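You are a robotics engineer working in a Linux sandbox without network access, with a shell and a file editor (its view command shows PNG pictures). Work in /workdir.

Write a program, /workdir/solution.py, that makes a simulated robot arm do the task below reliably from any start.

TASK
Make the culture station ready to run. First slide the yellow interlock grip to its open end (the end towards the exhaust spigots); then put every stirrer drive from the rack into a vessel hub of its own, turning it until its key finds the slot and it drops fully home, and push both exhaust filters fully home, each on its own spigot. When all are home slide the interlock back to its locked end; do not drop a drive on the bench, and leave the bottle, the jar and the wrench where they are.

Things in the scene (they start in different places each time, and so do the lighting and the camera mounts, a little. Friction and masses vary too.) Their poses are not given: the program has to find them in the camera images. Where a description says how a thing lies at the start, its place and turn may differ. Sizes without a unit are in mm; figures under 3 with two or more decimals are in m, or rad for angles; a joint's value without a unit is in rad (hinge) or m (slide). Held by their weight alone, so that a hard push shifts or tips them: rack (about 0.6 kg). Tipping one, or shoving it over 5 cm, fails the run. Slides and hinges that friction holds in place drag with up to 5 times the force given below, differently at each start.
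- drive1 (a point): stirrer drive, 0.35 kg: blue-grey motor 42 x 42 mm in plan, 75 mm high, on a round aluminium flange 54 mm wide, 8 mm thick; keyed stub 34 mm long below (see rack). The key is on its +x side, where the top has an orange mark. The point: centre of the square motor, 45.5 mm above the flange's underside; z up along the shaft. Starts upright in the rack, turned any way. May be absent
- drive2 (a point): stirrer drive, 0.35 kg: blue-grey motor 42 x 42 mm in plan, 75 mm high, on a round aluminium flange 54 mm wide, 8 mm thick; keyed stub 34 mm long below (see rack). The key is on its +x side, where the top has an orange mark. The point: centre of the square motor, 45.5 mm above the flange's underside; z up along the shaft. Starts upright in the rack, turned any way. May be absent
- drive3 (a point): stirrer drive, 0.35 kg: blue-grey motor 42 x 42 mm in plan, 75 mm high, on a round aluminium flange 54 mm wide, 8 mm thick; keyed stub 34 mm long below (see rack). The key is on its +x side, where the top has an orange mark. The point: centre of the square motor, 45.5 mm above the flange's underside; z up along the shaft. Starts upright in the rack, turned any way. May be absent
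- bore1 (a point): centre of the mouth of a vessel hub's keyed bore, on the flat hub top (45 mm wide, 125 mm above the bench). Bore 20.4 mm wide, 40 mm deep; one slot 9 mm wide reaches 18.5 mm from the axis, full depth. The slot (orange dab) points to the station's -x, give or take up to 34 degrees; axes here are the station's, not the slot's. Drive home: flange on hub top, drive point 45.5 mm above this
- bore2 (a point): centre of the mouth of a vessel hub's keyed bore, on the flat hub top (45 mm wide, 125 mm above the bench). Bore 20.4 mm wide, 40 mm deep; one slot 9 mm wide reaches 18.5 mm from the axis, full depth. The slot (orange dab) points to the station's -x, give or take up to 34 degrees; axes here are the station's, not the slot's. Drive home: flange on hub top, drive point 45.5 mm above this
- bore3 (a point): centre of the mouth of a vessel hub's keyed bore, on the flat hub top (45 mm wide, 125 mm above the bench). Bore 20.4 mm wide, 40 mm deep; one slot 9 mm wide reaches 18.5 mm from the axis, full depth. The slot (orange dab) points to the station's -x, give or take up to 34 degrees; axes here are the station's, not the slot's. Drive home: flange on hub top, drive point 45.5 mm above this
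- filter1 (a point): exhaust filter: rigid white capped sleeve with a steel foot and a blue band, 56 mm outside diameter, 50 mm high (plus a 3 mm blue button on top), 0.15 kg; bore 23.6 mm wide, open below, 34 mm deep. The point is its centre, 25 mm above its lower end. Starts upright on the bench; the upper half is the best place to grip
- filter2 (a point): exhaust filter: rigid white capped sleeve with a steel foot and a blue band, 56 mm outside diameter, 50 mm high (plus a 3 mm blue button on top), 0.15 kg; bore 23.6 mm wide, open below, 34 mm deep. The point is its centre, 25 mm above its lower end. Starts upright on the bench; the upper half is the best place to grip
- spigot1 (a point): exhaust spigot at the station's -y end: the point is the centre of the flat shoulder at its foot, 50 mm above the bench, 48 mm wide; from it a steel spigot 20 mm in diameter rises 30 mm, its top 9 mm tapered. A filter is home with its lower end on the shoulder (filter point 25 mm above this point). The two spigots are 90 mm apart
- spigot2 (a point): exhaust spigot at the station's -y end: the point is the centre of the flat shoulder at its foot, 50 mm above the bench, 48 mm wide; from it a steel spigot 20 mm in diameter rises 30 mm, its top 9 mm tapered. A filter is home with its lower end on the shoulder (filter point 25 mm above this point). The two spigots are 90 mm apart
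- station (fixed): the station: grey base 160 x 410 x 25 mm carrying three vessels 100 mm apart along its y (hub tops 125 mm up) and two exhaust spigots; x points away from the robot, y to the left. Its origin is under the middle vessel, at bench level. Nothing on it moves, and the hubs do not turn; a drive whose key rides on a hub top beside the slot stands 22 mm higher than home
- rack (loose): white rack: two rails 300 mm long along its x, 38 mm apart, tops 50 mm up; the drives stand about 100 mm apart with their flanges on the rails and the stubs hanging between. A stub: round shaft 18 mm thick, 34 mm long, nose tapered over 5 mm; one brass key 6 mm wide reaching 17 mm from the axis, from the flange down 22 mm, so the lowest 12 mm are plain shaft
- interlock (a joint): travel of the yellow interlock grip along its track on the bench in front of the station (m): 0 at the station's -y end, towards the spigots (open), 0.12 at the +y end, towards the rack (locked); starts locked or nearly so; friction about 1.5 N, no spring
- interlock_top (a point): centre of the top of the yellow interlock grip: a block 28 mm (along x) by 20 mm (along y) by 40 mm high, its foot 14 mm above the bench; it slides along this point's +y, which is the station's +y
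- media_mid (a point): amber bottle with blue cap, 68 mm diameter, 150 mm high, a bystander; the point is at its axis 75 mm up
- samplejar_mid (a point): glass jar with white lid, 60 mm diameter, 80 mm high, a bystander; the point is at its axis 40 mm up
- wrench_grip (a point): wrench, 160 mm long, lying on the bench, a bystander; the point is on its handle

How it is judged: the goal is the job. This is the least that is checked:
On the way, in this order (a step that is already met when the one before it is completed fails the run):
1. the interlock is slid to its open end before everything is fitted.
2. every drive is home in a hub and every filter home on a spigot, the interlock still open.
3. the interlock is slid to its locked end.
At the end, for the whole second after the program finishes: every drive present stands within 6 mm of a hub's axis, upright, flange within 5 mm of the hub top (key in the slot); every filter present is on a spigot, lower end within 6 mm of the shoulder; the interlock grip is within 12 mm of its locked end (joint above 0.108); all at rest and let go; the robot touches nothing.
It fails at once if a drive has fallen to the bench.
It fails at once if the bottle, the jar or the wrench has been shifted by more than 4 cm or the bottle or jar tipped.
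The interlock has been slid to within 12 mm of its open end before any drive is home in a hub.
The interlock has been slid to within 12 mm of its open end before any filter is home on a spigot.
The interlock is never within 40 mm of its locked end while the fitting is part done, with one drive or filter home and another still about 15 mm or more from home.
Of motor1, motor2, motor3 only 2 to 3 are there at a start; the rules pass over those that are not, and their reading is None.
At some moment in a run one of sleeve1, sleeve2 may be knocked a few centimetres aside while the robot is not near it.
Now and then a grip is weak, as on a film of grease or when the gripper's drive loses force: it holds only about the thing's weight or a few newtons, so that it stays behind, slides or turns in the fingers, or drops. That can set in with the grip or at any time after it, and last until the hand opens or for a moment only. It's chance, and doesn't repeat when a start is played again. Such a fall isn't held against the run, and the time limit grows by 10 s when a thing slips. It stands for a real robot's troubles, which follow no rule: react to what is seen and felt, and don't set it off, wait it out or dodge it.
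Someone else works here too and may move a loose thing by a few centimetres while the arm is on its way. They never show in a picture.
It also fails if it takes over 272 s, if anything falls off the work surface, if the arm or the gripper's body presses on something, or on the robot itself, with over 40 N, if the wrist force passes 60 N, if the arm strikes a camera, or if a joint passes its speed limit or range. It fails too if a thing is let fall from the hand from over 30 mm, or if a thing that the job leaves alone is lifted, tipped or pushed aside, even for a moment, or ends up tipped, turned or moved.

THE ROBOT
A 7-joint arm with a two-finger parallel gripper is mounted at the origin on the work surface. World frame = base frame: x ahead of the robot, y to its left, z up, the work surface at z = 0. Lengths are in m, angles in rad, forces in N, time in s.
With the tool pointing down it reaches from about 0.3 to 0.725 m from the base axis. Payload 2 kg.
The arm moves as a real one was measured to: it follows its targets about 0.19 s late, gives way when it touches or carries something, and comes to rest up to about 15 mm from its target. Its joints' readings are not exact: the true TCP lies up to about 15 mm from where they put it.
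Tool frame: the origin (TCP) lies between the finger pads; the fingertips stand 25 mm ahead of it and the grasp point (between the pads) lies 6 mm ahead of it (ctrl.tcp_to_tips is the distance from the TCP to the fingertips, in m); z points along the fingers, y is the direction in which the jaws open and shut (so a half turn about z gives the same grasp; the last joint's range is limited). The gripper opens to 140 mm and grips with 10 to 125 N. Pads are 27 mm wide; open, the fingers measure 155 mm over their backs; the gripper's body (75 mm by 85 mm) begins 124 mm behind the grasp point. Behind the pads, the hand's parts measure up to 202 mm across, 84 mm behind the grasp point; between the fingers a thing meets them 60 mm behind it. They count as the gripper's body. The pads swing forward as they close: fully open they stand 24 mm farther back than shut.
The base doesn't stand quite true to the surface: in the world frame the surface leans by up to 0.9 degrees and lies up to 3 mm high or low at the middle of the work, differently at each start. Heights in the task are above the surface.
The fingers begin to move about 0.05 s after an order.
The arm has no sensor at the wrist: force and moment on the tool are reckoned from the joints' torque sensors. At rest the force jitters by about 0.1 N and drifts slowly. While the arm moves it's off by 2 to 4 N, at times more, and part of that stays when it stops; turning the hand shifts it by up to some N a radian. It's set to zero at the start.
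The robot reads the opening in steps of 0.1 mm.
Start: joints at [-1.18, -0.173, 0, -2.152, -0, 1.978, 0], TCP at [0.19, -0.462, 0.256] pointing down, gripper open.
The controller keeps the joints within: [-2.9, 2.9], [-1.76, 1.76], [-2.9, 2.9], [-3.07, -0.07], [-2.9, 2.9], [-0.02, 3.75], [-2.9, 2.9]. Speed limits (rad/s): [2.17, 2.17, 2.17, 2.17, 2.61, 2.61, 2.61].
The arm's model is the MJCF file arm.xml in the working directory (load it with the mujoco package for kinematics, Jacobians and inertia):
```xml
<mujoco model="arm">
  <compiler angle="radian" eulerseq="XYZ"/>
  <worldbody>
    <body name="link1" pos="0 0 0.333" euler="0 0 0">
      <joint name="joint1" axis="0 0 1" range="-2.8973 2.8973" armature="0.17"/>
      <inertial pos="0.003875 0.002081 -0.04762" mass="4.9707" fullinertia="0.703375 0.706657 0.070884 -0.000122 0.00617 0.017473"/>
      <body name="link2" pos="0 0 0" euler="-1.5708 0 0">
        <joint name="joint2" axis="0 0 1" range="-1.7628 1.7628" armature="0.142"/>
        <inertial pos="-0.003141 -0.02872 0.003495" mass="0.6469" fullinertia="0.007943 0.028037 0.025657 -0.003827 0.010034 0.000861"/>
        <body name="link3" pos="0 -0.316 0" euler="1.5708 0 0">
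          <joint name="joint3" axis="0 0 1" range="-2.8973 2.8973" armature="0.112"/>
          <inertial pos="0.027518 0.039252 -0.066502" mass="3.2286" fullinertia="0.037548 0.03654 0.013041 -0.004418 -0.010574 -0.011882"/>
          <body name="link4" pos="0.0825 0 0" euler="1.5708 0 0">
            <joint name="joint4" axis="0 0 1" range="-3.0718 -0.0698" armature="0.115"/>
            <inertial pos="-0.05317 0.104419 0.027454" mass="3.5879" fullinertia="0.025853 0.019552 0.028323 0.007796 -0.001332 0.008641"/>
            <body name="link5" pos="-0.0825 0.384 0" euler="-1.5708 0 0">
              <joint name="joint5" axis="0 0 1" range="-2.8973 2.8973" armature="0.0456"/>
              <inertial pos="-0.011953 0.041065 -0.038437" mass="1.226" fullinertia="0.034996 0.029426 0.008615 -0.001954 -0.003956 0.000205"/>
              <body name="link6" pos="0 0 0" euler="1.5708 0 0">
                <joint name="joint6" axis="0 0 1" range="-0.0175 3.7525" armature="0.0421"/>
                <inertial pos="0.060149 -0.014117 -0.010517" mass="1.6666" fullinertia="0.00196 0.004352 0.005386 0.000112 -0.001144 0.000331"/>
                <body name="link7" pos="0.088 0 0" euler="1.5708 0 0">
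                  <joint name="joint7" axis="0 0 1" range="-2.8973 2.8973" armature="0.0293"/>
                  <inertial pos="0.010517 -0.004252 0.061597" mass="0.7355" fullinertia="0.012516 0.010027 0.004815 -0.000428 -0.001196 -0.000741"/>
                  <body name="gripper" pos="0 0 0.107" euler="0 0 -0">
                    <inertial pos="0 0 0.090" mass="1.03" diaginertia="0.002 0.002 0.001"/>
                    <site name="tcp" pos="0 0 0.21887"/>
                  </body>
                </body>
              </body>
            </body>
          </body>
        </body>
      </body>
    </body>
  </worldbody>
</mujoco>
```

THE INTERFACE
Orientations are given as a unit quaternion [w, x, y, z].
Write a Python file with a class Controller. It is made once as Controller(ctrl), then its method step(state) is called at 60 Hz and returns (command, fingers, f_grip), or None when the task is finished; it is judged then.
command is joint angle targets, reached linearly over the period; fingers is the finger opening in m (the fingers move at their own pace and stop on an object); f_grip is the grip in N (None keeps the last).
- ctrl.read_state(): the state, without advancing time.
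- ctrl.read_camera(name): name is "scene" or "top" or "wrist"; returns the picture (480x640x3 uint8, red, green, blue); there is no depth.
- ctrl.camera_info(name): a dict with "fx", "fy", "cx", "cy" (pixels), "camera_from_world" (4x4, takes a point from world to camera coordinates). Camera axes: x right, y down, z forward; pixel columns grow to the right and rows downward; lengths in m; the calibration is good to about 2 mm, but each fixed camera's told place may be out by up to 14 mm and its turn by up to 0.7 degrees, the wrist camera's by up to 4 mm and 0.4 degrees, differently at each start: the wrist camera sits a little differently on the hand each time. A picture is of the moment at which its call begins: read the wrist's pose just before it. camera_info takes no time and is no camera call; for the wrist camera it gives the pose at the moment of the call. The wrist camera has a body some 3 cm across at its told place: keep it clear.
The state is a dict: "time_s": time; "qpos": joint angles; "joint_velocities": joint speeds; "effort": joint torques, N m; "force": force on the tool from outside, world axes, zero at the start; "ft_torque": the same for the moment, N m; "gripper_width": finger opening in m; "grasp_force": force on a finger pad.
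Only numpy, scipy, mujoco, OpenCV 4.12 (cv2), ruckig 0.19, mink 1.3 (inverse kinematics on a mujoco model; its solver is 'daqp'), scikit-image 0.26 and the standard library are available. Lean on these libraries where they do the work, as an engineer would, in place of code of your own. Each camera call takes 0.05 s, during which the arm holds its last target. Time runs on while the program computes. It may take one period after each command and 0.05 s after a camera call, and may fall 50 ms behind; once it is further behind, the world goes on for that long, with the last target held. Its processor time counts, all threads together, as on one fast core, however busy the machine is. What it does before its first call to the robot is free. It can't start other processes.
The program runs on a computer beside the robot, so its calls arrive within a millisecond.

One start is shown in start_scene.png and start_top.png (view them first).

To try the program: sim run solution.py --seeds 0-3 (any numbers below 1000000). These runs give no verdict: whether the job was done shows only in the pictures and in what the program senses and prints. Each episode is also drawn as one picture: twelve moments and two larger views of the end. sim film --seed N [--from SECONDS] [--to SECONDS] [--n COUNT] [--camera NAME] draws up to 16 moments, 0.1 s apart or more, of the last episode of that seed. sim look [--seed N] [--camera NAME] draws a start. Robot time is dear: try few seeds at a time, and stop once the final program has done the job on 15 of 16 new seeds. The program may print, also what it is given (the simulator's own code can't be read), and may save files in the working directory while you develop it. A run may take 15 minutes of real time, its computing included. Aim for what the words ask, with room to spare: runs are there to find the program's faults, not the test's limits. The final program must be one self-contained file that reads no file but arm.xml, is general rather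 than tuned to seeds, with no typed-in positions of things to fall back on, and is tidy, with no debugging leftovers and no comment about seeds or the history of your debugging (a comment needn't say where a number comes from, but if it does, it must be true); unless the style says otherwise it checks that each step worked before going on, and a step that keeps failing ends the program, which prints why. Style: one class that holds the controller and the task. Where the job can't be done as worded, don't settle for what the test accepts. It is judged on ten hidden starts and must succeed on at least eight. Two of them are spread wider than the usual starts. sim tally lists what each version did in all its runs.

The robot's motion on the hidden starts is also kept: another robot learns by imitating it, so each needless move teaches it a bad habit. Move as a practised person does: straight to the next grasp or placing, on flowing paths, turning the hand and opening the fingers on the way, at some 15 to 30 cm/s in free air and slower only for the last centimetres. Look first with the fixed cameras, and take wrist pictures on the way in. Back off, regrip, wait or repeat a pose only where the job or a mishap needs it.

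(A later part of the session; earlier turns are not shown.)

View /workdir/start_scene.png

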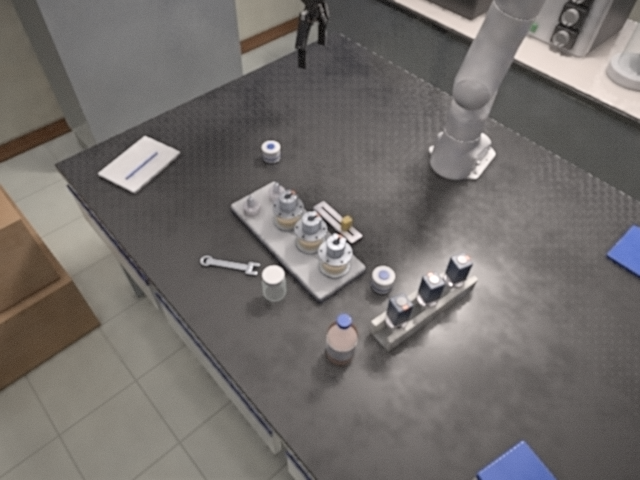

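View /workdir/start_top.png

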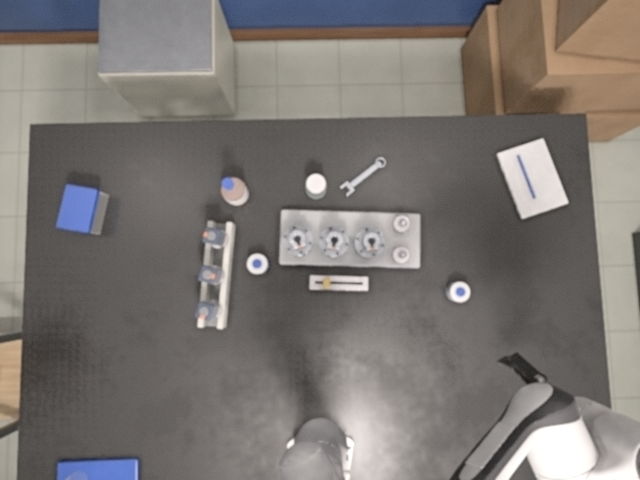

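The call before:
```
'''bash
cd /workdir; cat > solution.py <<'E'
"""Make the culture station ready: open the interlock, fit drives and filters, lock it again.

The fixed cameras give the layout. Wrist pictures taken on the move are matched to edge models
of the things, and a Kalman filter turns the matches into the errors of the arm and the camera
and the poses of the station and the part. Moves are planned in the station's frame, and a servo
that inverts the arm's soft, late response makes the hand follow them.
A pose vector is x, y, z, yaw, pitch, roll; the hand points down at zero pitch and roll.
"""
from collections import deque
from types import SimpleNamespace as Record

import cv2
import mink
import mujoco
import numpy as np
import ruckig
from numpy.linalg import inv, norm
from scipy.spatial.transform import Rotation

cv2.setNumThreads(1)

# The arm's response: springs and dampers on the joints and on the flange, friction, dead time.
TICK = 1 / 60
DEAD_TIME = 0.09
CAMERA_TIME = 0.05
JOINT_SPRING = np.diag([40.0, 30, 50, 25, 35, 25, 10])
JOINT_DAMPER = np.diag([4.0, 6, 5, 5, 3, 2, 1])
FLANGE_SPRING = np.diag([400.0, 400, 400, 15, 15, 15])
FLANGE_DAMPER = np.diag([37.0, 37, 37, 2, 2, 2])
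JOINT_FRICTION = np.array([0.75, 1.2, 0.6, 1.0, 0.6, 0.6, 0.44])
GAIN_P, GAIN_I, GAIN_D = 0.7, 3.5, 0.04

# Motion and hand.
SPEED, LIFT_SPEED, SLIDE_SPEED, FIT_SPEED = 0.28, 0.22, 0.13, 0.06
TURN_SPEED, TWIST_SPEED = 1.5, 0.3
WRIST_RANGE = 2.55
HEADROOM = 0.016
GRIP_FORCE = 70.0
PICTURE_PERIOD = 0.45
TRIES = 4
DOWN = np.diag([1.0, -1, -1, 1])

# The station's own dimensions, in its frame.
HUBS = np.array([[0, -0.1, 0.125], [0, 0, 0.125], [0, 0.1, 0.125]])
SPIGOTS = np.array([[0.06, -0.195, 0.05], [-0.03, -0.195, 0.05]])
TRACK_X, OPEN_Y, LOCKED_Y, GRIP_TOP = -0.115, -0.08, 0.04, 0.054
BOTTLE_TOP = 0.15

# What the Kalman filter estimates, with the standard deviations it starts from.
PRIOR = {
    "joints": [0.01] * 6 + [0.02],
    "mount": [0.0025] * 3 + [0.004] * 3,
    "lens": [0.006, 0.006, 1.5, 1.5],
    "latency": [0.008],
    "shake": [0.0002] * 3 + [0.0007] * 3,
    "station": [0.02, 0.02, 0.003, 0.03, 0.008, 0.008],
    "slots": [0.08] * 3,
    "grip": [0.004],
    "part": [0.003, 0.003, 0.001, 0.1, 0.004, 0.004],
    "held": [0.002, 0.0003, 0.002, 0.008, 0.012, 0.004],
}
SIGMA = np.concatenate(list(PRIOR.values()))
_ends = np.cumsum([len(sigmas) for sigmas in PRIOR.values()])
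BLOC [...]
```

```text
a filter is nowhere to be seen standing upright
0 0.22 ['top', 'scene'] [ 0.6116 -0.0908 -0.1087] [0.0365] [-0.35 -0.6   0.3 ] dd -13
   st [0.96, 0.18, 0.2, 0.85, 0.2, 0.16] 
   dr [0.68, 0.84, 0.88, 0.69, 0.64, 0.89, 0.9, 0.61, 0.61] 
   fi [0.9, 0.9, 0.9, 0.84]
1 0.19 ['top', 'scene'] [0.6036 0.0832 0.0844] [0.0225] [-0.4  -0.25 -0.35] ddff 4
   st [0.91, 0.26, 0.14, 0.74, 0.21, 0.16] 
   dr [0.65, 0.9, 0.84, 0.65, 0.66, 0.91, 0.87, 0.66, 0.66] 
   fi [0.92, 0.92, 0.92, 0.84]
a filter is nowhere to be seen standing upright
2 0.19 ['top', 'scene'] [ 0.571  -0.0414 -0.0767] [0.0382] [ 0.25 -0.3  -0.45] ddd -13
   st [0.96, 0.14, 0.17, 0.74, 0.18, 0.16] 
   dr [0.69, 0.89, 0.88, 0.82, 0.63, 0.74, 0.91, 0.87, 0.9] 
   fi [0.62, 0.88, 0.87, 0.88, 0.82]
a filter is nowhere to be seen standing upright
3 0.21 ['top', 'scene'] [ 0.594  -0.0294  0.0204] [0.0213] [ 0.5  0.  -0.5] dd -13
   st [0.94, 0.15, 0.18, 0.75, 0.13, 0.1] 
   dr [0.73, 0.85, 0.87, 0.74, 0.88, 0.63, 0.87, 0.65, 0.61] 
   fi [0.68, 0.87, 0.88, 0.9, 0.78]
a filter is nowhere to be seen standing upright
4 0.23 ['top', 'scene'] [ 0.5434  0.0476 -0.0927] [0.0364] [-0.2   0.   -0.35] ddd -13
   st [0.93, 0.22, 0.24, 0.63, 0.27, 0.19] 
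   dr [0.64, 0.88, 0.88, 0.9, 0.63, 0.64, 0.86, 0.67, 0.67, 0.73, 0.7] 
   fi [0.61, 0.9, 0.88, 0.79, 0.84]
a filter is nowhere to be seen standing upright
5 0.2 ['top', 'scene'] [ 0.5616  0.0596 -0.032 ] [0.0274] [ 0.2  -0.25 -0.55] ddd -13
   st [0.95, 0.17, 0.27, 0.79, 0.14, 0.2] 
   dr [0.76, 0.84, 0.8, 0.68, 0.93, 0.9, 0.69] 
   fi [0.64, 0.9, 0.89, 0.62, 0.91, 0.85]
a filter is nowhere to be seen standing upright
6 0.17 ['top'] [ 0.607  -0.0347 -0.0324] [0.0414] [0.45 0.75 0.8 ] ddd -13
   st [0.63, 0.35, 0.17, 0.53, 0.26, 0.19] 
   dr [0.68, 0.9, 0.87, 0.83, 0.64, 0.67] 
   fi [0.9, 0.89]
a filter is nowhere to be seen standing upright
7 0.2 ['top', 'scene'] [ 0.5618 -0.1074 -0.0484] [0.0415] [ 0.  -0.3  0.3] dd -13
   st [0.95, 0.16, 0.22, 0.73, 0.28, 0.15] 
   dr [0.68, 0.89, 0.82, 0.61, 0.75, 0.89, 0.62, 0.63, 0.89] 
   fi [0.91, 0.9, 0.89, 0.83]
a filter is nowhere to be seen standing upright
8 0.2 ['top', 'scene'] [ 0.5717 -0.1102  0.0484] [0.0185] [ 0.05 -0.15 -0.05] ddd -13
   st [0.96, 0.17, 0.17, 0.64, 0.13, 0.23] 
   dr [0.64, 0.83, 0.84, 0.8, 0.63, 0.72, 0.86, 0.64, 0.68, 0.77, 0.77] 
   fi [0.66, 0.88, 0.88, 0.84, 0.76]
a filter is nowhere to be seen standing upright
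9 0.17 ['top'] [ 0.6211 -0.0203  0.0727] [0.025] [ 0.2  -0.65  0.5 ] ddd -13
   st [0.96, 0.19, 0.14, 0.23, 0.2, 0.27] 
   dr [0.74, 0.85, 0.83, 0.82, 0.63] 
   fi [0.66, 0.88, 0.88]
a filter is nowhere to be seen standing upright
10 0.21 ['top', 'scene'] [ 0.5426 -0.0582 -0.0767] [0.0223] [ 0.45 -0.35  0.35] ddd -13
   st [0.95, 0.23, 0.15, 0.75, 0.28, 0.2] 
   dr [0.69, 0.85, 0.86, 0.85, 0.7, 0.9, 0.88, 0.87, 0.64, 0.63, 0.67, 0.65] 
   fi [0.65, 0.9, 0.89, 0.89, 0.83]
11 0.26 ['top', 'scene'] [ 0.6032 -0.0318 -0.0887] [0.0329] [ 0.3  0.  -0.5] dddff 3
   st [0.95, 0.17, 0.11, 0.78, 0.23, 0.19] 
   dr [0.71, 0.85, 0.85, 0.84, 0.65, 0.87, 0.67, 0.61, 0.83, 0.76] 
   fi [0.63, 0.92, 0.92, 0.84, 0.84]
Traceback (most recent call last):
  File "/workdir/t1.py", line 20, in <module>
    c=S.Controller(Fake(pickle.load(open(f'd/s2.pkl','rb'))));c.first_look()
                                                              ~~~~~~~~~~~~^^
  File "/workdir/solution.py", line 817, in first_look
    self.survey(images)
    ~~~~~~~~~~~^^^^^^^^
  File "/workdir/solution.py", line 841, in survey
    raise RuntimeError(f"a {kind.name} is nowhere to be seen standing upright")
RuntimeError: a filter is nowhere to be seen standing upright
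```

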